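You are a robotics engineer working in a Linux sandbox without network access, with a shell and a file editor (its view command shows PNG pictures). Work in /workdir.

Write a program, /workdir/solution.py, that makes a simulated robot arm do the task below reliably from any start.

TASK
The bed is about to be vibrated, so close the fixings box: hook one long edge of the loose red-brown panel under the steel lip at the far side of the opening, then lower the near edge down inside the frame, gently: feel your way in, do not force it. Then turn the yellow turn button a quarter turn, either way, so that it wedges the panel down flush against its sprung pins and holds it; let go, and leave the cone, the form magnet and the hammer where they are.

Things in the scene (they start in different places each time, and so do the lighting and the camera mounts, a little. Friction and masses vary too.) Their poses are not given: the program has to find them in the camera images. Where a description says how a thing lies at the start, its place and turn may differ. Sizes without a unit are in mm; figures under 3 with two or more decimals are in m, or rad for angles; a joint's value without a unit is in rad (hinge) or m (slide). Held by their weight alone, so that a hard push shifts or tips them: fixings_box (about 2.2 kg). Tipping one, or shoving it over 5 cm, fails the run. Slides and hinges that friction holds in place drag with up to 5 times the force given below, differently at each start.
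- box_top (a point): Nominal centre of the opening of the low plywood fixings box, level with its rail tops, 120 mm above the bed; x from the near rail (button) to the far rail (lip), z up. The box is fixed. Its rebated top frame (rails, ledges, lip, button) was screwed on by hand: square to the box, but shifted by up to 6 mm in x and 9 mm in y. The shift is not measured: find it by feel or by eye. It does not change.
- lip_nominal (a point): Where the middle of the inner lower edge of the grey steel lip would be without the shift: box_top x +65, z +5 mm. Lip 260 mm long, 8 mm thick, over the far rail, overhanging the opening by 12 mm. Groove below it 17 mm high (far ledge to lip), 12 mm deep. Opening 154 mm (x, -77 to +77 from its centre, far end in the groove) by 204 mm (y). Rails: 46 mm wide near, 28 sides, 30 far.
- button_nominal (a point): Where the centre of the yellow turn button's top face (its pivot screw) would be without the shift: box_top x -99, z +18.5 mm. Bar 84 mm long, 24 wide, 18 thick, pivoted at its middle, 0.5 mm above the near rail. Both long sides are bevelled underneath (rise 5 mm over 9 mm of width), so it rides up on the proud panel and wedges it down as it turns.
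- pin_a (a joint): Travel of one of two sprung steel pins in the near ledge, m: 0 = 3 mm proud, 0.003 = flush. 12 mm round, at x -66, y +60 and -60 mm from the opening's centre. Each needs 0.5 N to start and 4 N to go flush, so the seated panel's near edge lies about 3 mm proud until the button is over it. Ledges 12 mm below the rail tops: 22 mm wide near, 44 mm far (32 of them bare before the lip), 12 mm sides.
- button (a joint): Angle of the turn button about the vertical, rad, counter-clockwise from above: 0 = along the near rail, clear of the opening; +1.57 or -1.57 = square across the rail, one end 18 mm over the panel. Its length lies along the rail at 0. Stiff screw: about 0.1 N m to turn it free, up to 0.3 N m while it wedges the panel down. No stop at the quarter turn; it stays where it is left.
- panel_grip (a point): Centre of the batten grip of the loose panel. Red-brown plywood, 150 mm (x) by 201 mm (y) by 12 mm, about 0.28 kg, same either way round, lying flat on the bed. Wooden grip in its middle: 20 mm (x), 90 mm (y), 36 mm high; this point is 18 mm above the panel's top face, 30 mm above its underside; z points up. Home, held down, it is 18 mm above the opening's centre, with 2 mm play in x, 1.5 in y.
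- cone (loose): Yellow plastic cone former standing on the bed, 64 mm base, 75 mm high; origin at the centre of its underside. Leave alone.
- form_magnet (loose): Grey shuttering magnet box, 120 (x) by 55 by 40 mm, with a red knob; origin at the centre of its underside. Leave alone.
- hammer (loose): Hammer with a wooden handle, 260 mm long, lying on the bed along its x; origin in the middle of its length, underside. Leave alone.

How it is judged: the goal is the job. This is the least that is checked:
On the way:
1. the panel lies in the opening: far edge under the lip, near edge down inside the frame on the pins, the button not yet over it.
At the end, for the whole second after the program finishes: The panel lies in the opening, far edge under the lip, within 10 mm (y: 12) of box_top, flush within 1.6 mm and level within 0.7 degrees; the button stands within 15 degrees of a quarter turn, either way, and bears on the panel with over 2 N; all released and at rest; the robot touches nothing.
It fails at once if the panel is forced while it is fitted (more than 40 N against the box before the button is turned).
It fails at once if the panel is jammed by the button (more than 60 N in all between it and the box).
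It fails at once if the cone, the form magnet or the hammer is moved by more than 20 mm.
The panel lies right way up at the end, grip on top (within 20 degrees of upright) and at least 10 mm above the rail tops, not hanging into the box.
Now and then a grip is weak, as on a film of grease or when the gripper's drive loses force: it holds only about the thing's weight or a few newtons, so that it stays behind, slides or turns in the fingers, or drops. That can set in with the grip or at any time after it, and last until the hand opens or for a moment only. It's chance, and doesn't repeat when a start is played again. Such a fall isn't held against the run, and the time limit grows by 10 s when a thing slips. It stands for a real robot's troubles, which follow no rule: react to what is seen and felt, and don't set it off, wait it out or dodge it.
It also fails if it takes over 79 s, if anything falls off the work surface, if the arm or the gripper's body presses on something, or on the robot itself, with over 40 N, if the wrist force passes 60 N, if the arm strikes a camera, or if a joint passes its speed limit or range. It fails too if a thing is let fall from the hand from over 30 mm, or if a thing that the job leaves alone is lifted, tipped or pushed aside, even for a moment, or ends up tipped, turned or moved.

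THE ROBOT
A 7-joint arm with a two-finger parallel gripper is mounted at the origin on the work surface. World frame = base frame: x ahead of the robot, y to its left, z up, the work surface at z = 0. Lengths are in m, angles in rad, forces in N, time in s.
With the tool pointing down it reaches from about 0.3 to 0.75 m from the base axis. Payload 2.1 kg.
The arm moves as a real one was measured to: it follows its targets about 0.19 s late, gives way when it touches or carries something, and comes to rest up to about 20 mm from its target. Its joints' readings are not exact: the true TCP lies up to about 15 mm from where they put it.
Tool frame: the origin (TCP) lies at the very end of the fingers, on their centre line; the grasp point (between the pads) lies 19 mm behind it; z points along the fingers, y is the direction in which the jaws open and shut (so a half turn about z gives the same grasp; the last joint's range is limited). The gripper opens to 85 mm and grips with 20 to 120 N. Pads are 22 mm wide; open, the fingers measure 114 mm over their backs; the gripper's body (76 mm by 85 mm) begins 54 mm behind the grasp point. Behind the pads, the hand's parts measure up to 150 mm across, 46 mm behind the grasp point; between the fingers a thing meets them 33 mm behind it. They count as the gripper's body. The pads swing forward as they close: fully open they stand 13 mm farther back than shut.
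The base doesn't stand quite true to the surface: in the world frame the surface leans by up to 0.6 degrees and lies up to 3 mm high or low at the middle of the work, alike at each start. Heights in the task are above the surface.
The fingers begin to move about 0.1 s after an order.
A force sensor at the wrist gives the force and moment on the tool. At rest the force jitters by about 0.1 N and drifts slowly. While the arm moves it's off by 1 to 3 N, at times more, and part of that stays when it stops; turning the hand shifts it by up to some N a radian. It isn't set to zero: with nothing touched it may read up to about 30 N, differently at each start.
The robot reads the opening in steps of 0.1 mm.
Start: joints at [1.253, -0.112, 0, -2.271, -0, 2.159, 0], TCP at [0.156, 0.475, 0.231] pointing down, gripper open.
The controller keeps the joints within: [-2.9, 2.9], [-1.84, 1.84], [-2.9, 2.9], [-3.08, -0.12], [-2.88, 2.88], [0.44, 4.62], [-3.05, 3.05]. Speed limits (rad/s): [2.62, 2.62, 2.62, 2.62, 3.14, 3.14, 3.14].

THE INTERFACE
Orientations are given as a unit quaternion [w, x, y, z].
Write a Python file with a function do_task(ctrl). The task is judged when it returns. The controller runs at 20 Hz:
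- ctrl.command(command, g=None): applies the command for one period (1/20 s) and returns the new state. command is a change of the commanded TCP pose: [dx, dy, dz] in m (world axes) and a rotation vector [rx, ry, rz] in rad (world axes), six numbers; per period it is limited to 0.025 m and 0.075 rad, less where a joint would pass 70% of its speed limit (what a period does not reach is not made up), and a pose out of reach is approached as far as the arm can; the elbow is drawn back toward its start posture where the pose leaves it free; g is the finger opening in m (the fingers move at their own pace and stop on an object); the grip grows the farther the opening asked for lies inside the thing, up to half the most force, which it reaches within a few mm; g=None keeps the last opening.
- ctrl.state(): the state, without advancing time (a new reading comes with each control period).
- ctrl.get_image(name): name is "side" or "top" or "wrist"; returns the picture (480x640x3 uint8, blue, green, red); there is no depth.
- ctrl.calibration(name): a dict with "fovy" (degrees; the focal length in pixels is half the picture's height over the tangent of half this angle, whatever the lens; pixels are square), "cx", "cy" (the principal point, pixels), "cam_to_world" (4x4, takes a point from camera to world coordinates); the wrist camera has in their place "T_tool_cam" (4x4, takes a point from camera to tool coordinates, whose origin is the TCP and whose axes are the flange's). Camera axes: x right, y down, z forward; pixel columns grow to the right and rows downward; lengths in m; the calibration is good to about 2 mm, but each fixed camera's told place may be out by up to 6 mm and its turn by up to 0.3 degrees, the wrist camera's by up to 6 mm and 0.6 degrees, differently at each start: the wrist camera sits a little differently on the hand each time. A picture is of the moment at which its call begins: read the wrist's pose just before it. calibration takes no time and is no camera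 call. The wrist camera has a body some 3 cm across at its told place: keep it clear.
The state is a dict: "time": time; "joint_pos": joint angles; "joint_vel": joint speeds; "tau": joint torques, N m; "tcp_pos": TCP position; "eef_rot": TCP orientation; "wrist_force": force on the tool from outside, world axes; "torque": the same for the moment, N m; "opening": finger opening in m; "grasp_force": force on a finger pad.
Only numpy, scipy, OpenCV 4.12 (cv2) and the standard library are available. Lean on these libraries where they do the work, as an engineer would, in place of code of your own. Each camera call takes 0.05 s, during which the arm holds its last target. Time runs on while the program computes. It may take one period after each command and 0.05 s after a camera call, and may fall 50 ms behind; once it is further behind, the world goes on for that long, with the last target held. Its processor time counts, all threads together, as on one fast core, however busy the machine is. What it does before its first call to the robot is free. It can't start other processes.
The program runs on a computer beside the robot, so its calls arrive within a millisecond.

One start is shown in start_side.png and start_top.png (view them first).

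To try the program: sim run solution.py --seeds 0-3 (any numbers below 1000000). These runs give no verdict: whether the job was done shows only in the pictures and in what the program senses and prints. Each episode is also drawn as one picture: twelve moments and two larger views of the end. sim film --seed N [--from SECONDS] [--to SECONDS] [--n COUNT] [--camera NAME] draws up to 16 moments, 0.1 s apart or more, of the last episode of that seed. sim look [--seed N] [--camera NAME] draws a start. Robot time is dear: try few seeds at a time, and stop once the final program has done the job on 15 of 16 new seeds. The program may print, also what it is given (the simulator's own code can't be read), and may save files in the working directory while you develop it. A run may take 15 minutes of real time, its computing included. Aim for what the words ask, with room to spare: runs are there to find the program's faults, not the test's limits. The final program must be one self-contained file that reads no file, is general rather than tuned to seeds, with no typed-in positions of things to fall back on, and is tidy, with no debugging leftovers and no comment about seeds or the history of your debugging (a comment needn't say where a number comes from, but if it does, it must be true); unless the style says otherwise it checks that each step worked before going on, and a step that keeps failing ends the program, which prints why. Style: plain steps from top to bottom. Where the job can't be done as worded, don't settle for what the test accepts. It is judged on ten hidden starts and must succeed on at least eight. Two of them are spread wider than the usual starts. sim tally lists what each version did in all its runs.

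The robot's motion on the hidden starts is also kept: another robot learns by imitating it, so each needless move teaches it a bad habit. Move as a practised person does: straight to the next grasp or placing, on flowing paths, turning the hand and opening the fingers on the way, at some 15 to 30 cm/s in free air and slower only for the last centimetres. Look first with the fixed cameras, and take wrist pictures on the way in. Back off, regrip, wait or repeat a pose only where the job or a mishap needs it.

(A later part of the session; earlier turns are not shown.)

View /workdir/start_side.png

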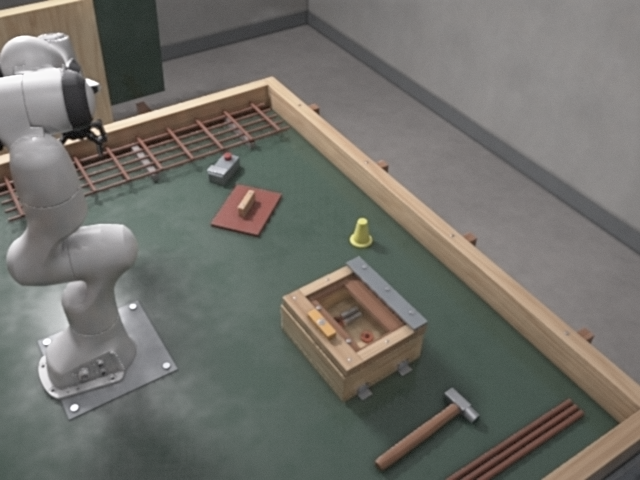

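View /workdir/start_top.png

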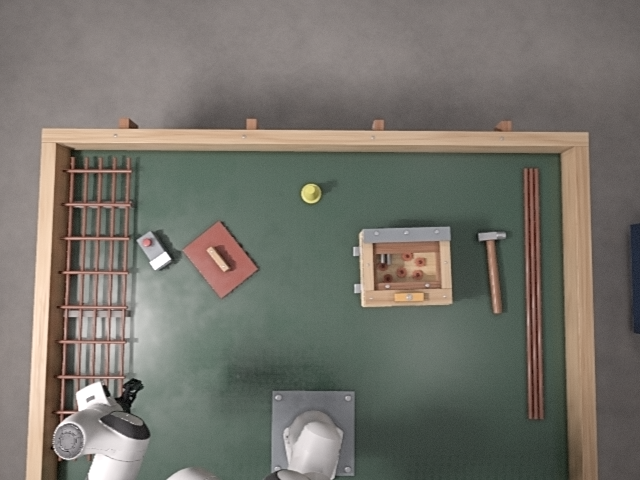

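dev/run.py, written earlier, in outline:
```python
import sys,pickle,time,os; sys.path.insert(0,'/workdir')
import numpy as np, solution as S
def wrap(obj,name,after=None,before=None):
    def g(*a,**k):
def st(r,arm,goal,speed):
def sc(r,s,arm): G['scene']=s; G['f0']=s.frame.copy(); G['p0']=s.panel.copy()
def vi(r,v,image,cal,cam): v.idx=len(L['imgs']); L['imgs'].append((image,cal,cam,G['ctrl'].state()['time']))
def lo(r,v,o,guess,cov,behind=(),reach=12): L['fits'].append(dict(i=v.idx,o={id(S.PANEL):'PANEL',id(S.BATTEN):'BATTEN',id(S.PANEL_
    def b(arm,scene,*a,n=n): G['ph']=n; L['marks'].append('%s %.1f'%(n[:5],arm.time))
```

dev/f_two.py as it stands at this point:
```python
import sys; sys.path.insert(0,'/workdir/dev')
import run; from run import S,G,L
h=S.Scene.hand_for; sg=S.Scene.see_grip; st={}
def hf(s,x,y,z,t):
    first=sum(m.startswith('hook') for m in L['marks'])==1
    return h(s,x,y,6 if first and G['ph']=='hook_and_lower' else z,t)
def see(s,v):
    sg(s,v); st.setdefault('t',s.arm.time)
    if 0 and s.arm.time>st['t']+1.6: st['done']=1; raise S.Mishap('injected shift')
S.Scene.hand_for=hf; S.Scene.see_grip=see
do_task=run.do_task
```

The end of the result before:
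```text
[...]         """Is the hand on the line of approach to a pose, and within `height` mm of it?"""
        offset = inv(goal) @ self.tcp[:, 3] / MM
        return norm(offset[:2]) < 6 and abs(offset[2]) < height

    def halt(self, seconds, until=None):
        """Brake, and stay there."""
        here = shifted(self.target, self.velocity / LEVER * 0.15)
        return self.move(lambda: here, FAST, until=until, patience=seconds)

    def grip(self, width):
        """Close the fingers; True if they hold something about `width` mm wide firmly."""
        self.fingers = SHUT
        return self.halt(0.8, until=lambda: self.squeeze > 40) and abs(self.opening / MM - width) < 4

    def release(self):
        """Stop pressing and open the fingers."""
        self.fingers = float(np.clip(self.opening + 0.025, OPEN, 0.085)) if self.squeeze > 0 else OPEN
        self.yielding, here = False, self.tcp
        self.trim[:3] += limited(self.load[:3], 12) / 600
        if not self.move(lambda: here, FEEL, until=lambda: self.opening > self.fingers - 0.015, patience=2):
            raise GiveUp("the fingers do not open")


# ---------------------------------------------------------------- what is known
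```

```bash
cd /workdir; cat > dev/f_two.py <<'E'
import sys; sys.path.insert(0,'/workdir/dev')
import run; from run import S,G,L
h=S.Scene.hand_for; hk=S.hook_and_lower; st={'n':0}
S.Scene.hand_for=lambda s,x,y,z,t: h(s,x,y,-1 if st['n']==1 and G['ph']=='hook_and_lower' else z,t)
def hook(arm,sc,y):
    st['n']+=1
    if st['n']==1: arm.move(lambda:h(sc,52,0,-1,17),.04,patience=1.2)
    hk(arm,sc,y)
S.hook_and_lower=hook
do_task=run.do_task
E
sim run dev/f_two.py --seeds 31 | grep -v drawn
```

```text
seed 31: stopped at 16.79 s: the program stopped with an error, or used up its computing time (16.79 s, 0.39 s of it while the program computed)
  peaks (forces smoothed over 0.04 s; joint_speed as a share of its limit): {'wrist_N': 7.83, 'joint_speed': 0.41}
  printed:
    Traceback (most recent call last):
      File "/workdir/dev/run.py", line 28, in do_task
        try: S.do_task(hook(ctrl) if hook else ctrl)
             ~~~~~~~~~^^^^^^^^^^^^^^^^^^^^^^^^^^^^^^
      File "/workdir/solution.py", line 796, in do_task
        fit_panel(arm, scene)
        ~~~~~~~~~^^^^^^^^^^^^
      File "/workdir/solution.py", line 730, in fit_panel
        y = land_on_ledge(arm, scene, retry=True)
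      File "/workdir/dev/run.py", line 8, in g
        if before: before(*a,**k)
                   ~~~~~~^^^^^^^^
    TypeError: b() got an unexpected keyword argument 'retry'
    4.6 s: the panel has slipped from the grip
    16.1 s: the far edge does not go under the lip
    off panel [ 3.1 -7.9  3.7] frame [-10.6 -14.1   3.1] grip [ -1.4 -16.   14.5  -0.1  -0.2   0.2] land [54.1 -0.7 -2.7  0.  16.7 -0.1]
    maxF {'pick': 3.4, 'carr': 3.1, 'set_': 1.8, 'let_': 3.6, 'land': 5.6, 'hook': 7.7} turn0 -7 Mz 0.18 q4 -1.93 q6 2.56 q7 -2.39 0.00
    pick_ 0.3 | carry 4.0 | set_p 4.6 | let_g 4.7 | pick_ 5.5 | carry 7.5 | land_ 10.5 | hook_ 13.1
    /workdir/data/run_3906041697.pkl
1 run
```

```bash
cd /workdir && cat dev/run.py && cat dev/f_two.py && sim tally | tail -40
```

```bash
cd /workdir && cat solution.py
```

```text
import sys,pickle,time,os; sys.path.insert(0,'/workdir')
import numpy as np, solution as S
np.set_printoptions(precision=1,suppress=True,linewidth=200)
L=dict(steps=[],fits=[],imgs=[],marks=[]); G={}
def wrap(obj,name,after=None,before=None):
    f=getattr(obj,name)
    def g(*a,**k):
        if before: before(*a,**k)
        r=f(*a,**k)
        if after: after(r,*a,**k)
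        return r
    setattr(obj,name,g)
def st(r,arm,goal,speed):
    sc=G.get('scene')
    L['steps'].append(dict(t=arm.time,tcp=arm.tcp,target=arm.target,exp=S.shifted(arm.tcp,arm.error),load=arm.load.copy(),trim=arm.trim.copy(),op=arm.opening,sq=arm.squeeze,ph=G.get('ph'),q=arm.ctrl.state()['joint_pos'],frame=sc.frame.copy(),panel=sc.panel_now(),grip=sc.grip,turn=sc.turn,goal=goal))
wrap(S.Arm,'step',st)
def sc(r,s,arm): G['scene']=s; G['f0']=s.frame.copy(); G['p0']=s.panel.copy()
wrap(S.Scene,'__init__',sc)
def vi(r,v,image,cal,cam): v.idx=len(L['imgs']); L['imgs'].append((image,cal,cam,G['ctrl'].state()['time']))
wrap(S.View,'__init__',vi)
def lo(r,v,o,guess,cov,behind=(),reach=12): L['fits'].append(dict(i=v.idx,o={id(S.PANEL):'PANEL',id(S.BATTEN):'BATTEN',id(S.PANEL_IN_FRAME):'PANEL_IN_FRAME',id(S.FRAME):'FRAME',id(S.BUTTON):'BUTTON'}[id(o)],guess=guess,cov=cov,behind=behind,reach=reach,r=r,ph=G.get('ph')))
wrap(S.View,'locate',lo)
for n in 'pick_up_panel carry_to_box land_on_ledge hook_and_lower let_go_of_panel set_panel_down find_panel_again turn_button'.split():
    def b(arm,scene,*a,n=n): G['ph']=n; L['marks'].append('%s %.1f'%(n[:5],arm.time))
    wrap(S,n,before=b)
def do_task(ctrl,hook=None):
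    G['ctrl']=ctrl
    try: S.do_task(hook(ctrl) if hook else ctrl)
    finally:
        try:
            st=L['steps']; pk=[s for s in st if s['ph']=='pick_up_panel'][-1]; ld=[s for s in st if s['ph']=='land_on_ledge'][-1]
            print('off panel',(pk['panel']-G['p0'])[:3,3]*1e3,'frame',(ld['frame']-G['f0'])[:3,3]*1e3,'grip',S.describe(S.inv(ld['grip'])@S.inv(S.HAND_DOWN)),'land',S.describe(S.inv(ld['frame'])@ld['panel']@S.FAR_EDGE))
            print('maxF',{p[:4]:round(float(max(np.linalg.norm(s['load'][:3]) for s in st if s['ph']==p)),1) for p in dict.fromkeys(s['ph'] for s in st)},'turn0 %.0f'%st[0]['turn'],'Mz %.2f'%max(s['load'][5] for s in st),'q4 %.2f q6 %.2f'%(max(s['q'][3] for s in st),max(s['q'][5] for s in st)),'q7 %.2f %.2f'%(min(s['q'][6] for s in st),max(s['q'][6] for s in st)))
        except Exception as e: print(e)
        print(' | '.join(L['marks']))
        name='/workdir/data/run_%d.pkl'%(time.time_ns()//1000%10**10)
        import cv2; L['imgs']=[(cv2.imencode('.jpg',i[0],[1,97,cv2.IMWRITE_JPEG_SAMPLING_FACTOR,cv2.IMWRITE_JPEG_SAMPLING_FACTOR_444])[1],*i[1:]) for i in L['imgs']]; print(name); pickle.dump(L,open(name,'wb'))
import sys; sys.path.insert(0,'/workdir/dev')
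import run; from run import S,G,L
h=S.Scene.hand_for; hk=S.hook_and_lower; st={'n':0}
S.Scene.hand_for=lambda s,x,y,z,t: h(s,x,y,-1 if st['n']==1 and G['ph']=='hook_and_lower' else z,t)
def hook(arm,sc,y):
    st['n']+=1
    if st['n']==1: arm.move(lambda:h(sc,52,0,-1,17),.04,patience=1.2)
    hk(arm,sc,y)
S.hook_and_lower=hook
do_task=run.do_task
versions 1-5: 9 runs
version 6, dev/run.py: 4 runs, on seeds 2-3,6,11; peak wrist force 13 N, highest fall 0 mm, largest shift of a thing to be left alone 0 mm
version 7, dev/f_behind.py: 2 runs, on seeds 20; peak wrist force 15 N, highest fall 0 mm, largest shift of a thing to be left alone 0 mm
version 8, dev/f_drop.py: 2 runs, on seeds 21,29; peak wrist force 14 N, highest fall 165 mm, largest shift of a thing to be left alone 0 mm
version 9, dev/f_hook.py: 1 runs, on seeds 22; peak wrist force 8 N, highest fall 2 mm, largest shift of a thing to be left alone 0 mm
version 10, dev/f_dropbox.py: 2 runs, on seeds 23; peak wrist force 11 N, highest fall 28 mm, largest shift of a thing to be left alone 0 mm
version 11, dev/f_side.py: 2 runs, on seeds 24,27; peak wrist force 12 N, highest fall 1 mm, largest shift of a thing to be left alone 0 mm
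version 12, dev/f_btn.py: 1 runs, on seeds 25; peak wrist force 10 N, highest fall 0 mm, largest shift of a thing to be left alone 0 mm
version 13, dev/f_soft.py: 1 runs, on seeds 26; peak wrist force 12 N, highest fall 174 mm, largest shift of a thing to be left alone 0 mm
version 14, dev/run.py: 10 runs, on seeds 21,103,116,122,137,144,159; peak wrist force 11 N, highest fall 4 mm, largest shift of a thing to be left alone 0 mm
version 15, dev/f_two.py: 1 runs, on seeds 28; peak wrist force 9 N, highest fall 2 mm, largest shift of a thing to be left alone 0 mm
version 16, dev/f_two.py: 1 runs, on seeds 30; peak wrist force 12 N, highest fall 2 mm, largest shift of a thing to be left alone 0 mm
version 17, dev/f_two.py: 1 runs, on seeds 31; peak wrist force 8 N, highest fall 0 mm, largest shift of a thing to be left alone 0 mm
The program as it stands hasn't run.
```

```text
"""Close the fixings box: hook the panel under the lip, lower it, turn the button.

Poses are 4x4 matrices in the robot's own (joint-reading) world frame. The panel and
the box's top frame are both followed with the wrist camera, so that calibration errors
cancel between them, and the arm gives way to force wherever it expects contact.

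  frame   origin at the opening's centre, level with the rail tops; x toward the lip
  panel   origin in the middle of its top face; y along the batten
  button  origin in the middle of its top face; y along the bar
"""
from collections import deque
from types import SimpleNamespace

import cv2
import numpy as np
from numpy.linalg import inv, norm
from scipy.spatial.transform import Rotation
from scipy.stats import qmc

cv2.setNumThreads(1)
MM, DEG = 1e-3, np.pi / 180


class Mishap(Exception):
    """A step did not work, but may be tried again."""


class Stuck(Mishap):
    """The panel, still well held, does not go in."""


class GiveUp(Exception):
    """The job cannot go on."""


# ---------------------------------------------------------------- poses

def pose(x=0.0, y=0.0, z=0.0, yaw=0.0, tilt=0.0):
    """Pose from millimetres and degrees; a positive tilt lowers the +x side."""
    T = np.eye(4)
    T[:3, :3] = Rotation.from_euler("ZY", [yaw, tilt], degrees=True).as_matrix()
    T[:3, 3] = np.array([x, y, z]) * MM
    return T


def describe(T):
    """x, y, z in millimetres and yaw, tilt, roll in degrees."""
    return np.r_[T[:3, 3] / MM, Rotation.from_matrix(T[:3, :3]).as_euler("ZYX", degrees=True)]


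def to_pose(v):
    """Pose(s) from translation and rotation vector(s)."""
    T = np.zeros(v.shape[:-1] + (4, 4))
    T[..., :3, :3] = Rotation.from_rotvec(v[..., 3:]).as_matrix()
    T[..., :3, 3] = v[..., :3]
    T[..., 3, 3] = 1
    return T


def difference(A, B):
    """The translation and rotation vector, in world axes, that take B to A."""
    return np.r_[A[:3, 3] - B[:3, 3], Rotation.from_matrix(A[:3, :3] @ B[:3, :3].T).as_rotvec()]


def shifted(T, v):
    S = to_pose(v)
    S[:3, :3] = S[:3, :3] @ T[:3, :3]
    S[:3, 3] += T[:3, 3]
    return S


def at_height(T, z):
    return pose(z=z - T[2, 3] / MM) @ T


def spread(mm, deg):
    """Covariance of a pose, in its own axes, from standard deviations."""
    return np.diag(np.r_[np.broadcast_to(mm, 3) * MM, np.broadcast_to(deg, 3) * DEG] ** 2)


def limited(v, most):
    return v * min(1.0, most / (norm(v) + 1e-12))


# ---------------------------------------------------------------- the things (mm)

RED, GREY, WARM, PALE, YELLOW = range(5)


class Outline:
    """Points along edges, each given as (start, end, hue, side, spacing).

    Seen from above, the hue lies on the left. The edge is a boundary in the picture only
    from its left (side = 1), only from its right (-1), or from anywhere (0).
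    """

    def __init__(self, edges):
        rows = []
        for a, b, hue, side, spacing in edges:
            a, b = np.array(a, float), np.array(b, float)
            count = round(norm(b - a) / spacing)
            rows += [np.r_[(a + (i + 0.5) / count * (b - a)) * MM, (b - a) / norm(b - a), hue, side]
                     for i in range(count)]
        rows = np.array(rows)
        self.points, self.along, self.hue = rows[:, :3], rows[:, 3:6], rows[:, 6].astype(int)
        self.facing = np.cross((0, 0, 1), self.along) * rows[:, 7:]

    def seen_from(self, eye):
        keep = ((eye - self.points) * self.facing).sum(1) >= 0
        return SimpleNamespace(points=self.points[keep], along=self.along[keep], hue=self.hue[keep])


def loop(corners, *kind):
    return [(corners[i - 1], corners[i], *kind) for i in range(len(corners))]


def rectangle(x, y, z):
    return np.array([(x, -y, z), (x, y, z), (-x, y, z), (-x, -y, z)])


def block(xs, ys, zs):
    return np.array([(x, y, z) for x in xs for y in ys for z in zs]) * MM


PANEL_CORNERS = rectangle(75, 100.5, 0)
PANEL_EDGES = loop(PANEL_CORNERS, RED, 0, 6)
SCREW = np.array([(4 * np.cos(a), 4 * np.sin(a), 36) for a in np.arange(12) * 30 * DEG])
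BATTEN_EDGES = (loop(rectangle(9.7, 44.2, 0)[::-1], RED, 1, 2.5) + loop(rectangle(9.7, 44.5, 35.5)[::-1], RED, -1, 2.5)
                + loop(SCREW + (0, -29.5, 0), GREY, 0, 2) + loop(SCREW + (0, 29.5, 0), GREY, 0, 2))
PANEL = Outline(PANEL_EDGES + BATTEN_EDGES)
PANEL_IN_FRAME = Outline([PANEL_EDGES[3]] + BATTEN_EDGES)   # the other edges run into dark gaps
BATTEN = Outline(BATTEN_EDGES)
FRAME = Outline([
    ((65, 100, 7), (65, -100, 7), GREY, 0, 4),          # lip: inner edge, outer edge, both ends
    ((107, -130, 13), (107, 130, 13), GREY, 0, 4),
    ((65, -130, 13), (107, -130, 13), GREY, 0, 4),
    ((107, 130, 13), (65, 130, 13), GREY, 0, 4),
    ((-123, 130, 0), (-123, -130, 0), WARM, 1, 4),      # near rail: outer edge
    ((63, -102, 0), (30, -102, 0), PALE, 0, 2),         # side rails: inner edges
    ((30, -102, 0), (-75, -102, 0), PALE, 0, 4),
    ((-75, 102, 0), (63, 102, 0), PALE, 0, 4)])
BUTTON = Outline(loop(rectangle(11.5, 41, 0), YELLOW, 0, 2.5)[1::2])
PANEL_BLOCK = block((-76, 76), (-101.5, 101.5), (0, -12))
HOOKED_BLOCK = block((-76, 50), (-101.5, 101.5), (0, -12))
LIP_BLOCK = block((63, 107), (-130, 130), (5, 13))
BUTTON_BLOCK = block((-14, 14), (-44, 44), (0, -18))

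BED_COLOUR = (75, 90, 65)
BOX_PLAN = [((-123, -130), (107, 130), (140, 172, 200)), ((-77, -102), (77, 102), (85, 100, 140)),
            ((-55, -90), (33, 90), (85, 110, 135)), ((65, -130), (107, 130), (155, 150, 148)),
            ((-111, -42), (-87, 42), (100, 175, 230))]
PANEL_PLAN = [((-75, -100), (75, 100), (85, 85, 155)), ((-10, -45), (10, 45), (130, 160, 195))]

BOX_HEIGHT, PANEL_THICKNESS = 120, 12
PIVOT = pose(-99, 0, 18.5)
FAR_EDGE = pose(75, 0, -PANEL_THICKNESS)        # the panel's leading lower edge
HAND_DOWN = np.array([[0, 1, 0, 0], [1, 0, 0, 0], [0, 0, -1, 0], [0, 0, 0, 1.0]])   # jaws along x
GRASP = pose(0, -14, 14) @ HAND_DOWN            # off centre, so that the camera sees past the panel
BUTTON_GRASP = pose(z=-12.5) @ HAND_DOWN
OPEN, EMPTY, SHUT = 0.05, 0.015, 0.0        # finger openings, m
HOOK_TILT = 17


# ---------------------------------------------------------------- seeing

HAND_IN_VIEW = np.array([(0, 400), (80, 370), (140, 300), (230, 280), (410, 280), (500, 300),
                         (560, 370), (640, 400), (640, 480), (0, 480)])
LOG = np.log(np.arange(256, dtype=np.float32) + 12)
SAMPLES = qmc.MultivariateNormalQMC(np.zeros(6), seed=0).random(512)
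SAMPLES[0] = 0


class View:
    """One picture, the camera's pose, and the fitting of outlines to it."""

    def __init__(self, image, calibration, camera):
        f = image.shape[0] / 2 / np.tan(calibration["fovy"] * DEG / 2)
        self.K = np.array([[f, 0, calibration["cx"]], [0, f, calibration["cy"]], [0, 0, 1]])
        self.camera = camera
        self.image = cv2.GaussianBlur(image, (3, 3), 0)
        b, g, r = cv2.split(cv2.LUT(self.image, LOG))
        rg, gb = r - g, g - b                   # colour ratios, which shadows hardly change
        self.hues = np.stack([rg - 0.7 * gb, -cv2.magnitude(rg, gb), rg, -1.5 * np.abs(rg - 0.1), gb])
        self.open_view = np.zeros(image.shape[:2], np.uint8)
        self.open_view[1:-1, 1:-1] = 1

    def mask_hand(self, tcp, opening):
        """Leave out the part of a wrist picture that the hand fills."""
        half = max(opening / MM / 2 - 3, 0)
        gap = self.project(tcp, block((-35, 12), (-half, half), [-10]))
        cv2.fillPoly(self.open_view, [HAND_IN_VIEW], 0)
        cv2.fillConvexPoly(self.open_view, cv2.convexHull(gap.astype(np.int32)), 1)

    def project(self, T, points):
        M = self.K @ (inv(self.camera) @ T)[..., :3, :]
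        q = points @ np.swapaxes(M[..., :3], -1, -2) + M[..., None, :, 3]
        return q[..., :2] / np.maximum(q[..., 2:], 0.01)

    def edges(self, T, outline):
        """The outline's pixels and their unit normals toward the named hue."""
        at = self.project(T, outline.points)
        d = self.project(T, outline.points + MM * outline.along) - at
        return at, d[..., ::-1] * (1, -1) / (np.hypot(d[..., :1], d[..., 1:]) + 1e-9)

    def read(self, pixels, hue, clear):
        u = np.clip(pixels[..., 0] + 0.5, 0, clear.shape[1] - 1).astype(int)
        v = np.clip(pixels[..., 1] + 0.5, 0, clear.shape[0] - 1).astype(int)
        return np.where(clear[v, u], self.hues[hue, v, u], np.nan)

    def locate(self, outline, guess, cov, behind=(), reach=12):
        """Update a pose and its covariance; `behind` lists (pose, block) that may hide it.

        Also returns the share of the visible outline that lies on matching edges.
        """
        clear = self.open_view.copy()
        for T, corners in behind:
            cv2.fillConvexPoly(clear, cv2.convexHull(self.project(T, corners).astype(np.int32)), 0)
        outline = outline.seen_from((inv(guess) @ self.camera)[:3, 3])

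        # Start from the best of many likely poses.
        poses = guess @ to_pose(SAMPLES @ np.linalg.cholesky(cov).T)
        at, inward = self.edges(poses, outline)
        side = 0.7 * reach * inward
        contrast = self.read(at + side, outline.hue, clear) - self.read(at - side, outline.hue, clear)
        score = np.nansum(np.clip(contrast, -0.1, 0.2) - 0.05, axis=1) - 0.1 * (SAMPLES ** 2).sum(1)
        T = poses[score.argmax()]

        # Pull it on to the edges by robust least squares, weighed against the guess.
        info = inv(cov)
        for r in (reach, max(reach // 2, 3), max(reach // 3, 2)):
            at, inward = self.edges(T, outline)
            offset, found, visible = self.find_edges(at, inward, outline.hue, clear, r)
            nudged = self.project(T @ to_pose(1e-5 * np.eye(6)), outline.points)
            J = ((nudged - at) * inward).sum(-1).T / 1e-5
            drift, move = difference(inv(guess) @ T, np.eye(4)), np.zeros(6)
            for scale in (2 * r, r, r / 2):
                weight = found / (1 + ((offset - J @ move) / scale) ** 2) ** 2 / 4
                H = J.T * weight @ J + info
                move = np.linalg.solve(H, J.T * weight @ offset - info @ drift)
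            T = T @ to_pose(move)
        matched = found & (np.abs(offset - J @ move) < 2.5)
        return T, inv(H), matched.sum() / max(visible.sum(), 20)

    def find_edges(self, at, inward, hue, clear, reach):
        """Along each normal: pick the edge by its hue, then place it by the sharper brightness."""
        s = np.arange(-reach - 3, reach + 4)
        pixels = (at[:, None] + s[:, None] * inward[:, None]).astype(np.float32)
        line = self.read(pixels, hue[:, None], clear)
        rise = (line[:, 6:] + line[:, 5:-1] - line[:, 1:-5] - line[:, :-6]) / 2
        visible = np.isfinite(rise[:, reach])
        rise = np.nan_to_num(rise)
        colour = cv2.remap(self.image, pixels, None, cv2.INTER_LINEAR).astype(np.float32)
        sharp = ((colour[:, 2:] - colour[:, :-2]) ** 2).sum(-1)
        sharp *= np.abs(s[1:-1] - s[3:-3][rise.argmax(1), None]) <= 2
        sharp = sharp ** 2 + 1e-9
        return sharp @ s[1:-1] / sharp.sum(1), visible & (rise.max(1) > 0.07), visible

    def match_plan(self, plan, height, yaws):
        """Coarse pose of a flat-lying thing, by template matching in a view from straight above."""
        cell, corner, size, half = 6, np.array([140, -690]), (130, 230), 25

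        def features(picture):
            return cv2.cvtColor(picture, cv2.COLOR_BGR2LAB) * np.float32([0.25, 1, 1])

        plane = pose(*corner, height)[:, [0, 1, 3]] * (cell * MM, cell * MM, 1)
        above = features(cv2.warpPerspective(self.image, self.K @ inv(self.camera)[:3] @ plane, size,
                                             flags=cv2.INTER_LINEAR | cv2.WARP_INVERSE_MAP))
        template = np.full((2 * half + 1, 2 * half + 1, 3), BED_COLOUR, np.uint8)
        for low, high, colour in plan:
            cv2.rectangle(template, [round(v / cell) + half for v in low],
                          [round(v / cell) + half for v in high], colour, -1)
        matches = []
        for yaw in yaws:
            turned = cv2.warpAffine(features(template), cv2.getRotationMatrix2D((half, half), -yaw, 1),
                                    template.shape[:2], borderMode=cv2.BORDER_REPLICATE)
            _, score, _, place = cv2.minMaxLoc(cv2.matchTemplate(above, turned, cv2.TM_CCOEFF_NORMED))
            matches.append((score, *(corner + cell * np.add(place, half)), yaw))
        score, x, y, yaw = max(matches)
        return pose(x, y, height, yaw), score

    def panel_candidates(self):
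        """Poses, however tilted, that would explain the largest red patch."""
        red = cv2.morphologyEx((self.hues[RED] > 0.25) * self.open_view, cv2.MORPH_OPEN, np.ones((9, 9)))
        patches = cv2.findContours(red, cv2.RETR_EXTERNAL, cv2.CHAIN_APPROX_SIMPLE)[0]
        patches = [cv2.convexHull(p) for p in patches if cv2.contourArea(p) > 3000]
        if not patches:
            return []
        quad = cv2.approxPolyN(max(patches, key=cv2.contourArea), 4).reshape(4, 2).astype(float)
        if cv2.contourArea(quad.astype(np.float32), oriented=True) > 0:
            quad = quad[::-1]
        fits = []
        for first in (0, 1):
            _, turns, places, errors = cv2.solvePnPGeneric(
                PANEL_CORNERS * MM, np.roll(quad, first, axis=0), self.K, None, flags=cv2.SOLVEPNP_IPPE)
            fits += [(e.item(), self.camera @ to_pose(np.r_[p.ravel(), r.ravel()]))
                     for r, p, e in zip(turns, places, errors)]
        return [T for _, T in sorted(fits, key=lambda fit: fit[0])]

    def sideways_error(self, tool_cam):
        """How far the wrist camera sits from its told place along the jaws, from the black fingers."""
        black = self.image[335:360, 100:550].max(-1) < 45
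        black = black[black[:, :210].any(1) & black[:, 240:].any(1)]
        if len(black) < 10:
            return 0.0
        middle = 100 + np.median(black.argmax(1) + black.shape[1] - 1 - black[:, ::-1].argmax(1)) / 2
        tips = inv(tool_cam) @ (0, 0, -0.015, 1)
        return np.clip((middle - self.K[0, 2]) * tips[2] / self.K[0, 0] - tips[0], -0.007, 0.007)


# ---------------------------------------------------------------- moving

FAST, TURN, HOP, NEAR, SWING, FEEL = 0.28, 0.2, 0.18, 0.12, 0.056, 0.04     # m/s
LEVER = np.repeat([1.0, 0.2], 3)        # a turn of 1 rad counts as 0.2 m
ACCELERATION = 0.8                      # m/s^2
LAG = 0.23                              # s, from a target to the reading that answers it
WINDUP = np.repeat([0.005, 0.05], 3)    # larger errors are passing ones, and not summed in full
SENSOR_BEHIND = 0.2                     # the wrist sensor, from the TCP
SAG = 0.007                             # of the arm under the panel's weight


class Arm:
    """Leads a smooth target toward a goal and makes the soft, sticky arm follow it."""

    def __init__(self, ctrl):
        self.ctrl = ctrl
        self.calibration = ctrl.calibration("wrist")
        self.tool_cam = np.array(self.calibration["T_tool_cam"])
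< truncated lines 328-485 >
...def locate_panel(self, view, guess, cov):
        if not self.on_ledge(guess):
            return view.locate(PANEL, guess, cov)
        behind = [(self.frame, LIP_BLOCK), (self.button(), BUTTON_BLOCK)]
        return view.locate(PANEL if self.grip is None else PANEL_IN_FRAME, guess, cov, behind)

    def see_panel(self, view):
        panel, cov, share = self.locate_panel(view, self.panel, self.panel_cov + spread(1.5, 0.4))
        if share > MATCHED:
            if self.by_top_camera:      # the error between the two cameras is much the same at the box
                self.frame[:3, 3] += panel[:3, 3] - self.panel[:3, 3]
            self.panel, self.panel_cov, self.panel_seen, self.by_top_camera = panel, cov, True, False

    def search_panel(self, view):
        """Look for a panel that has been let go: where it was, in the opening, or anywhere."""
        in_opening = [self.panel_at(x, 0, -12, tilt) for x, tilt in ((76, 1), (68, 5), (50, 13))]
        best = MATCHED
        for guess in [self.panel] + in_opening + view.panel_candidates():
            if guess[:3, 0] @ self.frame[:3, 0] < 0:
                guess = guess @ pose(yaw=180)
            panel, cov, share = self.locate_panel(view, guess, spread(4, 2))
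            if share > best and view.locate(BATTEN, panel, spread(0.5, 0.2), reach=6)[2] > 0.4:
                best, self.panel, self.panel_cov, self.panel_seen = share, panel, cov, True

    def see_grip(self, view):
        """Follow the panel in the fingers; a large shift is a mishap."""
        panel, _, share = self.locate_panel(view, self.panel_now(), IN_HAND)
        if share < 0.9:
            slipped, _, slipped_share = self.locate_panel(view, self.panel_now(), SLIPPING)
            if slipped_share > share + 0.1:
                panel, share = slipped, slipped_share
        if share > MATCHED:
            self.panel, self.grip = panel, inv(self.arm.tcp) @ panel
        _, along, height, _, tilt, roll = describe(inv(self.grip) @ inv(HAND_DOWN))
        if self.arm.opening < EMPTY or share <= MATCHED:
            raise Mishap("the panel has slipped from the grip")
        if height > 21 or not -30 < along < -4 or max(abs(tilt), abs(roll)) > 6:
            raise Mishap("the panel has shifted in the fingers")

    def see_frame(self, view):
        cov = self.frame_cov + spread(0.8, (0.01, 0.01, 0.1))
        under_lip = self.on_ledge() and self.edge()[0] > 58
        behind = [(self.panel_now(), HOOKED_BLOCK if under_lip else PANEL_BLOCK), (self.button(), BUTTON_BLOCK)]
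        frame, cov, share = view.locate(FRAME, self.frame, cov, behind)
        if share > MATCHED:
            self.frame, self.frame_cov = frame, cov
            self.frame_seen = np.sqrt(np.diag(cov)[:2]).max() < 2.5 * MM

    def see_both(self, view):
        self.see_grip(view)
        if norm(difference(self.panel_now(), self.frame)[:2]) < 0.1:
            self.see_frame(view)

    def see_button(self, view, doubt=7):
        button, _, share = view.locate(BUTTON, self.button(), spread((1.5, 0.5, 0.5), (0.2, 0.2, doubt)))
        if share > MATCHED:
            self.turn, self.button_seen = describe(inv(self.frame) @ button)[3], True


# ---------------------------------------------------------------- the steps

def pick_up_panel(arm, scene):
    """Go to the batten, correcting by the wrist camera on the way down, and grip it."""
    def cost(panel):    # of the turning, within the last joint's range
        yaw, now, last = (describe(T)[3] for T in (panel @ GRASP, arm.tcp, scene.frame @ GRASP))
        wrist = np.degrees(np.arctan2(panel[1, 3], panel[0, 3])) - yaw
        return abs(yaw - now) + abs(last - yaw) + 30 * max(abs(wrist) - 148, 0) + 1000 * (abs(last - yaw) > 175)

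    if not scene.on_ledge():
        scene.panel = min(scene.panel, scene.panel @ pose(yaw=180), key=cost)

    def above(height):
        return scene.panel @ pose(z=height) @ GRASP

    def watch(view):
        if norm(difference(above(0), arm.tcp)[:2]) < 0.12:
            scene.see_panel(view)

    arm.fingers, scene.panel_seen = OPEN, False
    if norm(difference(above(0), arm.tcp)[:2]) > 0.04:
        arm.move(lambda: at_height(above(50), max(195, above(60)[2, 3] / MM)), FAST, passing=70)
    arm.move(lambda: above(30), FAST, until=lambda: scene.panel_seen and arm.above(above(0), 90),
             watch=watch, patience=3)
    if not scene.panel_seen:
        raise Mishap("the panel is not where it was expected")
    arm.tare(yielding=True)
    if not arm.move(lambda: above(0), NEAR, until=lambda: arm.off(above(0)) < 5.5, watch=watch, patience=3):
        raise Mishap("the fingers cannot reach the batten")
    if not arm.grip(20):
        raise Mishap("the grip on the batten is not firm")
    scene.panel_cov = spread((3, 1, 1), (0.5, 0.5, 1.5))      # the jaws have centred it
    scene.see_panel(arm.view())
    scene.grip = inv(arm.tcp) @ scene.panel
    arm.trim[2] += SAG
    if scene.panel[2, 3] < 0.03:
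        scene.rest = scene.panel


def back_out(arm, scene):
    """If the far edge is at the lip, raise the near edge and draw the panel back from it."""
    x, y, z, yaw, _, _ = scene.edge()
    if 58 < x < 85 and abs(y) < 20 and -21 < z < 2 and abs(yaw) < 20:
        for back in (x - 2, 50):
            hand = scene.frame @ pose(back, y, z, yaw, HOOK_TILT) @ inv(scene.grip @ FAR_EDGE)
            arm.move(lambda: hand, SWING, until=lambda: arm.off(hand) < 8, patience=2)
    arm.yielding = False


def carry_to_box(arm, scene):
    """Lift the panel clear of the box and bring it over the opening, far edge tilted down."""
    scene.frame_cov, scene.frame_seen = scene.frame_cov + spread(3, (0, 0, 0.3)), False
    top = at_height(arm.target, max(scene.frame[2, 3] / MM + 85, arm.target[2, 3] / MM + 50))
    arm.move(lambda: top, FAST, passing=42, watch=scene.see_grip, every=0.3)
    arm.move(lambda: scene.hand_for(45, -5, 45, 8), FAST, passing=30, watch=scene.see_both)
    arm.move(lambda: scene.hand_for(44, -3, 22, HOOK_TILT - 2), NEAR, passing=15, watch=scene.see_both, every=0.15)
    if not scene.frame_seen:    # move aside, to see more of the frame past the panel
        scene.frame_cov = scene.frame_cov + spread((10, 10, 4), (0, 0, 0.5))
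        if not arm.move(lambda: scene.hand_for(35, -20, 35, HOOK_TILT), FEEL, until=lambda: scene.frame_seen,
                        watch=scene.see_both, patience=2.5):
            raise Mishap("the wrist camera does not find the opening")


def land_on_ledge(arm, scene, retry=False):
    """Lower the far edge between the side rails until it feels the ledge; returns its y there."""
    def lined_up():
        x, y, z, yaw, _, _ = scene.edge()
        return abs(x - 49) < 5 and abs(y) < 1.2 and z < 13 and abs(yaw) < 0.8

    arm.move(lambda: scene.hand_for(49, 0, 5, HOOK_TILT), SWING, until=lined_up,
             watch=scene.see_both, every=0.15, patience=2)
    arm.tare(yielding=True)
    arm.move(lambda: scene.hand_for(52, 0, -20, HOOK_TILT), FEEL, watch=scene.see_both, patience=2,
             until=lambda: arm.load[2] > 2.5 or scene.edge()[2] < -16)
    touch = scene.edge()[2]
    if touch < -7.5 and not retry:
        return 0.0

    # A corner may be on a side rail: the moment tells which, so slide away from it until it drops in.
    moment = arm.load[3:] - np.cross(SENSOR_BEHIND * arm.tcp[:3, 2], arm.load[:3])
    away = -np.sign(scene.frame[:3, 0] @ moment)
    for y in (6 * away, -6 * away):
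        if arm.move(lambda: scene.hand_for(52, y, touch - 9, HOOK_TILT), FEEL / 2, watch=scene.see_both,
                    until=lambda: scene.edge()[2] < touch - 6, patience=1.5):
            return np.clip(scene.edge()[1], -2, 2)
    return 0.0      # no step down either way: it is between the rails already


def hook_and_lower(arm, scene, y):
    """Slide the far edge along the ledge into the groove, then swing the near edge down."""
    def down():
        return scene.seated() and (scene.edge()[4] < 1.5 or arm.load[2] > 7)

    tilt, press = min(HOOK_TILT - 1, scene.edge()[4]), min(scene.edge()[2] - 1.5, -13)
    if not arm.move(lambda: scene.hand_for(76, y, press, tilt), FEEL, until=lambda: scene.edge()[0] > 70,
                    watch=scene.see_both, patience=3):
        raise Stuck("the far edge does not go under the lip")
    _, y, ledge = scene.edge()[:3]
    for x, tilt in ((75.5, 0), (80, 2)):    # should the near edge rest on its rail, push on a little
        arm.move(lambda: scene.hand_for(x, y / 2, ledge - 0.5, tilt), SWING, until=down,
                 watch=scene.see_both, patience=2.5)
        if scene.seated():
            return
    raise Stuck("the near edge does not go down inside the frame")


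def set_panel_down(arm, scene):
    """After a mishap in the air: if the panel is still held, put it back on the bed."""
    def dropped():
        return arm.opening < EMPTY or scene.grip[2, 3] > 40 * MM

    def hand(height):
        return scene.rest @ pose(z=height) @ inv(scene.grip)

    def watch(view):
        panel, _, share = scene.locate_panel(view, scene.panel_now(), SLIPPING)
        if share > MATCHED:
            scene.panel, scene.grip = panel, inv(arm.tcp) @ panel

    x, y, z = scene.edge(scene.panel)[:3]
    in_opening = 20 < x < 85 and abs(y) < 15 and -25 < z < 8
    on_bed = scene.panel[2, 3] < scene.rest[2, 3] + 0.012
    if scene.grip is None or in_opening or on_bed or arm.halt(0.4, until=dropped):
        return
    if norm(difference(hand(0), arm.tcp)[:2]) > 0.03:
        height = scene.frame[2, 3] / MM + 95
        up = at_height(arm.target, height)
        arm.move(lambda: up, FAST, passing=30, until=dropped)
        arm.move(lambda: at_height(hand(0), height), FAST, passing=20, until=dropped, watch=watch)
    arm.tare(yielding=True)
    for height, speed in ((30, FAST), (-5, FEEL)):
        if not dropped() and arm.load[2] < 6:
            arm.move(lambda: hand(height), speed, watch=watch, patience=3,
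                     until=lambda: dropped() or arm.load[2] > 6 or arm.off(hand(height)) < 4 + max(height, 0))


def let_go_of_panel(arm, scene):
    """Open the fingers, raise them clear of the batten, and look how the panel lies."""
    if scene.grip is not None:
        arm.trim[2] -= SAG
        if scene.seated():
            scene.panel = scene.panel_now()
    scene.grip, scene.panel_cov, scene.panel_seen = None, spread(1.5, 1), False
    arm.release()
    clear = arm.tcp @ pose(z=-48)
    arm.move(lambda: clear, FAST, passing=18)
    view = arm.view()
    if scene.seated():
        scene.see_panel(view)
    if not scene.panel_seen:
        scene.search_panel(view)


def find_panel_again(arm, scene):
    """Look down from higher up for a panel that has fallen."""
    centre = scene.panel[:3, 3]
    for _ in range(4):
        up = at_height(arm.target, max(230, arm.target[2, 3] / MM))
        arm.move(lambda: up, FAST, passing=40)
        look = pose(*limited(centre[:2], 0.62) / MM, 380, describe(scene.frame)[3]) @ pose(y=20) @ HAND_DOWN
        arm.move(lambda: look, FAST, until=lambda: arm.off(look) < 10)
        view = arm.view()
        scene.search_panel(view)
        if scene.panel_seen:
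            if scene.panel[2, 2] < 0.5:
                raise GiveUp("the panel has fallen so that it stands too steep to be gripped")
            return
        patches = view.panel_candidates()
        centre = patches[0][:3, 3] if patches else (centre + scene.rest[:3, 3]) / 2
    raise GiveUp("the panel cannot be found again with its batten on top")


def fit_panel(arm, scene):
    """Seat the panel in the opening and let go of it."""
    for _ in range(5):
        try:
            if scene.grip is None:
                pick_up_panel(arm, scene)
                if scene.on_ledge():    # it slipped there, so go on from there
                    y = scene.edge()[1]
                else:
                    back_out(arm, scene)
                    carry_to_box(arm, scene)
                    y = land_on_ledge(arm, scene)
            else:
                back_out(arm, scene)
                y = land_on_ledge(arm, scene, retry=True)
            hook_and_lower(arm, scene, y)
        except Stuck as mishap:
            print(f"{arm.time:.1f} s: {mishap}")
            continue
        except Mishap as mishap:
            print(f"{arm.time:.1f} s: {mishap}")
            set_panel_down(arm, scene)
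        let_go_of_panel(arm, scene)
        if not scene.panel_seen:
            find_panel_again(arm, scene)
        if scene.seated():
            return
    if scene.grip is not None:
        set_panel_down(arm, scene)
        let_go_of_panel(arm, scene)
    raise GiveUp("the panel could not be seated in five tries")


def turn_button(arm, scene):
    """Grip the button across its width, turn it clockwise square across the rail, let go, look."""
    def above(height):
        return scene.button() @ pose(z=height) @ BUTTON_GRASP

    def watch(view):
        if scene.turn > -45:
            scene.see_frame(view)
        if norm(difference(above(0), arm.tcp)[:2]) < 0.04:
            scene.see_button(view)

    for _ in range(4):
        arm.move(lambda: above(48), HOP, passing=32, watch=watch)
        arm.move(lambda: above(20), NEAR, until=lambda: arm.above(above(0), 45), watch=watch, patience=2)
        arm.tare(yielding=True)
        arm.move(lambda: above(0), NEAR, until=lambda: arm.off(above(0)) < 5 or arm.load[2] > 4, patience=2)
        if arm.load[2] > 4:     # the fingertips have met the rail
            arm.target = pose(z=3) @ arm.tcp
        if arm.grip(24):
            hold = inv(scene.button()) @ arm.target
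            turned = scene.frame @ PIVOT @ pose(yaw=-92) @ hold

            def angle():
                return describe(inv(scene.frame) @ arm.tcp @ inv(hold))[3]

            # A weak grip shows as the button prising the fingers apart.
            arm.move(lambda: turned, TURN, until=lambda: angle() < -89 or arm.opening > 0.03, patience=4)
            scene.turn = angle()
        arm.release()
        clear = arm.tcp @ pose(z=-60)
        arm.move(lambda: clear, FAST, until=lambda: arm.off(clear) < 3, patience=2)
        scene.button_seen = False
        view = arm.view()
        for doubt in (7, 30):
            if not scene.button_seen:
                scene.see_button(view, doubt)
        if scene.button_seen and abs(scene.turn + 90) < 8:
            return
        print(f"{arm.time:.1f} s: the button is not yet square across the rail")
    raise GiveUp("the button could not be turned in four tries")


def do_task(ctrl):
    arm = Arm(ctrl)
    try:
        scene = Scene(arm)
        arm.tool_cam = pose(y=arm.view().sideways_error(arm.tool_cam) / MM) @ arm.tool_cam
        fit_panel(arm, scene)
        turn_button(arm, scene)
        print(f"{arm.time:.1f} s: panel seated, button at {scene.turn:.0f} degrees")
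    except (GiveUp, Mishap) as reason:
        print(f"{arm.time:.1f} s: stopped, because {reason}")
```

```bash
cd /workdir && sed -n 325,490p solution.py
```

```bash
cd /workdir && sed -i 's/def b(arm,scene,\*a,n=n):/def b(arm,scene,*a,n=n,**k):/' dev/run.py && sim run dev/f_two.py --seeds 31
```

```text
        self.ctrl = ctrl
        self.calibration = ctrl.calibration("wrist")
        self.tool_cam = np.array(self.calibration["T_tool_cam"])
        self.sense()
        self.target = self.commanded = self.tcp
        self.velocity, self.trim, self.error = np.zeros((3, 6))
        self.history = deque([(self.time, self.target)], maxlen=8)
        self.last_look = self.time
        self.fingers = None
        self.tare(yielding=False)

    def sense(self):
        state = self.ctrl.state()
        self.time, self.opening, self.squeeze = state["time"], state["opening"], state["grasp_force"]
        self.tcp = np.eye(4)
        self.tcp[:3, :3] = Rotation.from_quat(state["eef_rot"], scalar_first=True).as_matrix()
        self.tcp[:3, 3] = state["tcp_pos"]
        self.wrench = np.r_[state["wrist_force"], state["torque"]]

    def tare(self, yielding):
        """Take the present wrist reading as 'nothing touched'."""
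        self.zero, self.load, self.yielding = self.wrench, np.zeros(6), yielding

    def view(self):
        self.sense()
        self.last_look = self.time
        view = View(self.ctrl.get_image("wrist"), self.calibration, self.tcp @ self.tool_cam)
        view.mask_hand(self.tcp, self.opening)
        return view

    def step(self, goal, speed):
        """One control period."""
        self.sense()
        dt = np.clip(self.time - self.history[-1][0], 0.05, 0.1)
        to_go = difference(goal, self.target) * LEVER
        self.velocity += limited(limited(to_go / 0.24, speed) - self.velocity, ACCELERATION * dt)
        self.target = shifted(self.target, self.velocity / LEVER * dt)
        self.history.append((self.time, self.target))

        # PID on the error from where the lagging arm should be by now.
        times, errors = zip(*[(t, difference(target, self.tcp)) for t, target in self.history])
        error = np.array([np.interp(self.time - LAG, times, axis) for axis in np.transpose(errors)])
        give = np.zeros(6)
        if self.yielding:       # beyond 2 N, a spring of 0.7 N/mm
            give[:3] = (self.load[:3] - np.clip(self.load[:3], -2, 2)) / 700
        self.trim += 3.0 * dt * (np.clip(error, -WINDUP, WINDUP) + give)
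        correction = self.trim + 0.5 * error + 0.06 * (error - self.error) / dt
        self.error = error
        change = difference(shifted(self.target, correction), self.commanded)
        change = np.r_[limited(change[:3], 0.0245), limited(change[3:], 0.074)]
        self.commanded = shifted(self.commanded, change)
        self.ctrl.command(change, self.fingers)
        self.sense()
        self.load += 0.6 * (self.wrench - self.zero - self.load)

    def move(self, goal, speed, passing=None, until=None, watch=None, every=0.2, patience=6.0):
        """Head for goal(), which watch(view) may revise; False if that runs out of time.

        Ends `passing` mm short of the goal without stopping, or else when until() holds.
        """
        deadline, too_hard = self.time + patience, max(25, norm(self.load[:3]) + 5)
        while self.time < deadline:
            if watch and self.time - self.last_look > every - 0.01:
                watch(self.view())
            self.step(goal(), speed)
            if norm(self.load[:3]) > too_hard:
                self.target, self.velocity = self.tcp, np.zeros(6)
                raise Mishap("the hand ran into something")
            if passing and norm(difference(goal(), self.target) * LEVER) < passing * MM:
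                return True
            if until and until():
                return True
        return False

    def off(self, goal):
        """Distance of the hand from a pose, mm."""
        return norm(difference(goal, self.tcp) * LEVER) / MM

    def above(self, goal, height):
        """Is the hand on the line of approach to a pose, and within `height` mm of it?"""
        offset = inv(goal) @ self.tcp[:, 3] / MM
        return norm(offset[:2]) < 6 and abs(offset[2]) < height

    def halt(self, seconds, until=None):
        """Brake, and stay there."""
        here = shifted(self.target, self.velocity / LEVER * 0.15)
        return self.move(lambda: here, FAST, until=until, patience=seconds)

    def grip(self, width):
        """Close the fingers; True if they hold something about `width` mm wide firmly."""
        self.fingers = SHUT
        return self.halt(0.8, until=lambda: self.squeeze > 40) and abs(self.opening / MM - width) < 4

    def release(self):
        """Stop pressing and open the fingers."""
        self.fingers = float(np.clip(self.opening + 0.025, OPEN, 0.085)) if self.squeeze > 0 else OPEN
        self.yielding, here = False, self.tcp
        self.trim[:3] += limited(self.load[:3], 12) / 600
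        if not self.move(lambda: here, FEEL, until=lambda: self.opening > self.fingers - 0.015, patience=2):
            raise GiveUp("the fingers do not open")


# ---------------------------------------------------------------- what is known

MATCHED = 0.6       # share of an outline that must be found for a sighting to count
IN_HAND = spread((0.2, 0.8, 0.4), (0.25, 0.15, 0.2))
SLIPPING = spread((0.5, 5, 6), (8, 0.5, 1.5))


class Scene:
    """The poses of the frame, the panel and the button, kept up to date from pictures."""

    def __init__(self, arm):
        self.arm = arm
        calibration = arm.ctrl.calibration("top")
        view = View(arm.ctrl.get_image("top"), calibration, np.array(calibration["cam_to_world"]))
        frame, frame_score = view.match_plan(BOX_PLAN, BOX_HEIGHT, range(-60, 61, 5))
        panel, panel_score = view.match_plan(PANEL_PLAN, PANEL_THICKNESS, range(-90, 90, 10))
        if min(frame_score, panel_score) < 0.45:
            raise GiveUp("the top camera does not show both the box and the panel")
        flat = spread((4, 4, 0.1), (0.01, 0.01, 3))
        self.frame = view.locate(FRAME, frame, flat, reach=3)[0]
        self.panel = view.locate(PANEL, panel, flat, reach=3)[0]
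        button = view.locate(BUTTON, self.frame @ PIVOT, spread((1, 1, 0.1), (0.01, 0.01, 10)), reach=3)[0]
        self.turn = describe(inv(self.frame) @ button)[3]
        self.frame_cov = spread((7, 7, 5), (0.4, 0.01, 1))  # held level: the view past the panel shows no tilt
        self.panel_cov = spread((12, 12, 7), (1, 1, 2))
        self.frame_seen = self.panel_seen = self.button_seen = False
        self.by_top_camera = True   # until the wrist camera has seen the panel
        self.rest = self.panel      # a free place on the bed
        self.grip = None            # the panel's pose in the hand, while it is held

    def panel_now(self):
        return self.panel if self.grip is None else self.arm.tcp @ self.grip

    def edge(self, panel=None):
        """The panel's far lower edge in the frame: x, y, z (mm), yaw, tilt, roll (degrees)."""
        return describe(inv(self.frame) @ (self.panel_now() if panel is None else panel) @ FAR_EDGE)

    def panel_at(self, x, y, z, tilt):
        """The panel's pose with its far lower edge there."""
        return self.frame @ pose(x, y, z, tilt=tilt) @ inv(FAR_EDGE)

    def hand_for(self, x, y, z, tilt):
        """The hand's pose that puts the held panel's far lower edge there."""
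        return self.panel_at(x, y, z, tilt) @ inv(self.grip)

    def button(self):
        return self.frame @ PIVOT @ pose(yaw=self.turn)

    def on_ledge(self, panel=None):
        """Is the far edge down between the side rails?"""
        x, y, z, yaw, _, roll = self.edge(panel)
        return 30 < x < 85 and abs(y) < 6 and -21 < z < -5 and abs(yaw) < 5 and abs(roll) < 4

    def seated(self):
        """Is the far edge in the groove and the near edge down inside the frame?"""
        x, _, _, _, tilt, roll = self.edge()
        return self.on_ledge() and x > 71 and abs(tilt) < 3.2 and abs(roll) < 2.5

    def locate_panel(self, view, guess, cov):
        if not self.on_ledge(guess):
            return view.locate(PANEL, guess, cov)
        behind = [(self.frame, LIP_BLOCK), (self.button(), BUTTON_BLOCK)]
        return view.locate(PANEL if self.grip is None else PANEL_IN_FRAME, guess, cov, behind)
```

```text
seed 31: ran (26.89 s, 0.44 s of it while the program computed)
  peaks (forces smoothed over 0.04 s; joint_speed as a share of its limit): {'wrist_N': 9.93, 'joint_speed': 0.41}
  printed:
    12.9 s: the far edge does not go under the lip
    25.4 s: panel seated, button at -89 degrees
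    off panel [ -2.1 -10.8   4. ] frame [-10.  -15.    3.5] grip [ -1.3 -13.5  12.7   0.   -0.2  -0.2] land [ 55.1   2.3 -13.1  -0.3  16.9  -0.4]
    maxF {'pick': 2.5, 'carr': 3.4, 'land': 9.4, 'hook': 10.2, 'let_': 3.2, 'turn': 8.0} turn0 -7 Mz 0.60 q4 -1.94 q6 2.56 q7 -2.39 0.00
    pick_ 0.3 | carry 4.0 | land_ 7.0 | hook_ 9.9 | land_ 13.5 | hook_ 17.4 | let_g 19.6 | turn_ 20.1
    /workdir/data/run_3975425156.pkl
seed 31 drawn, picture: /workdir/pics/film_38_31.png
1 run
```

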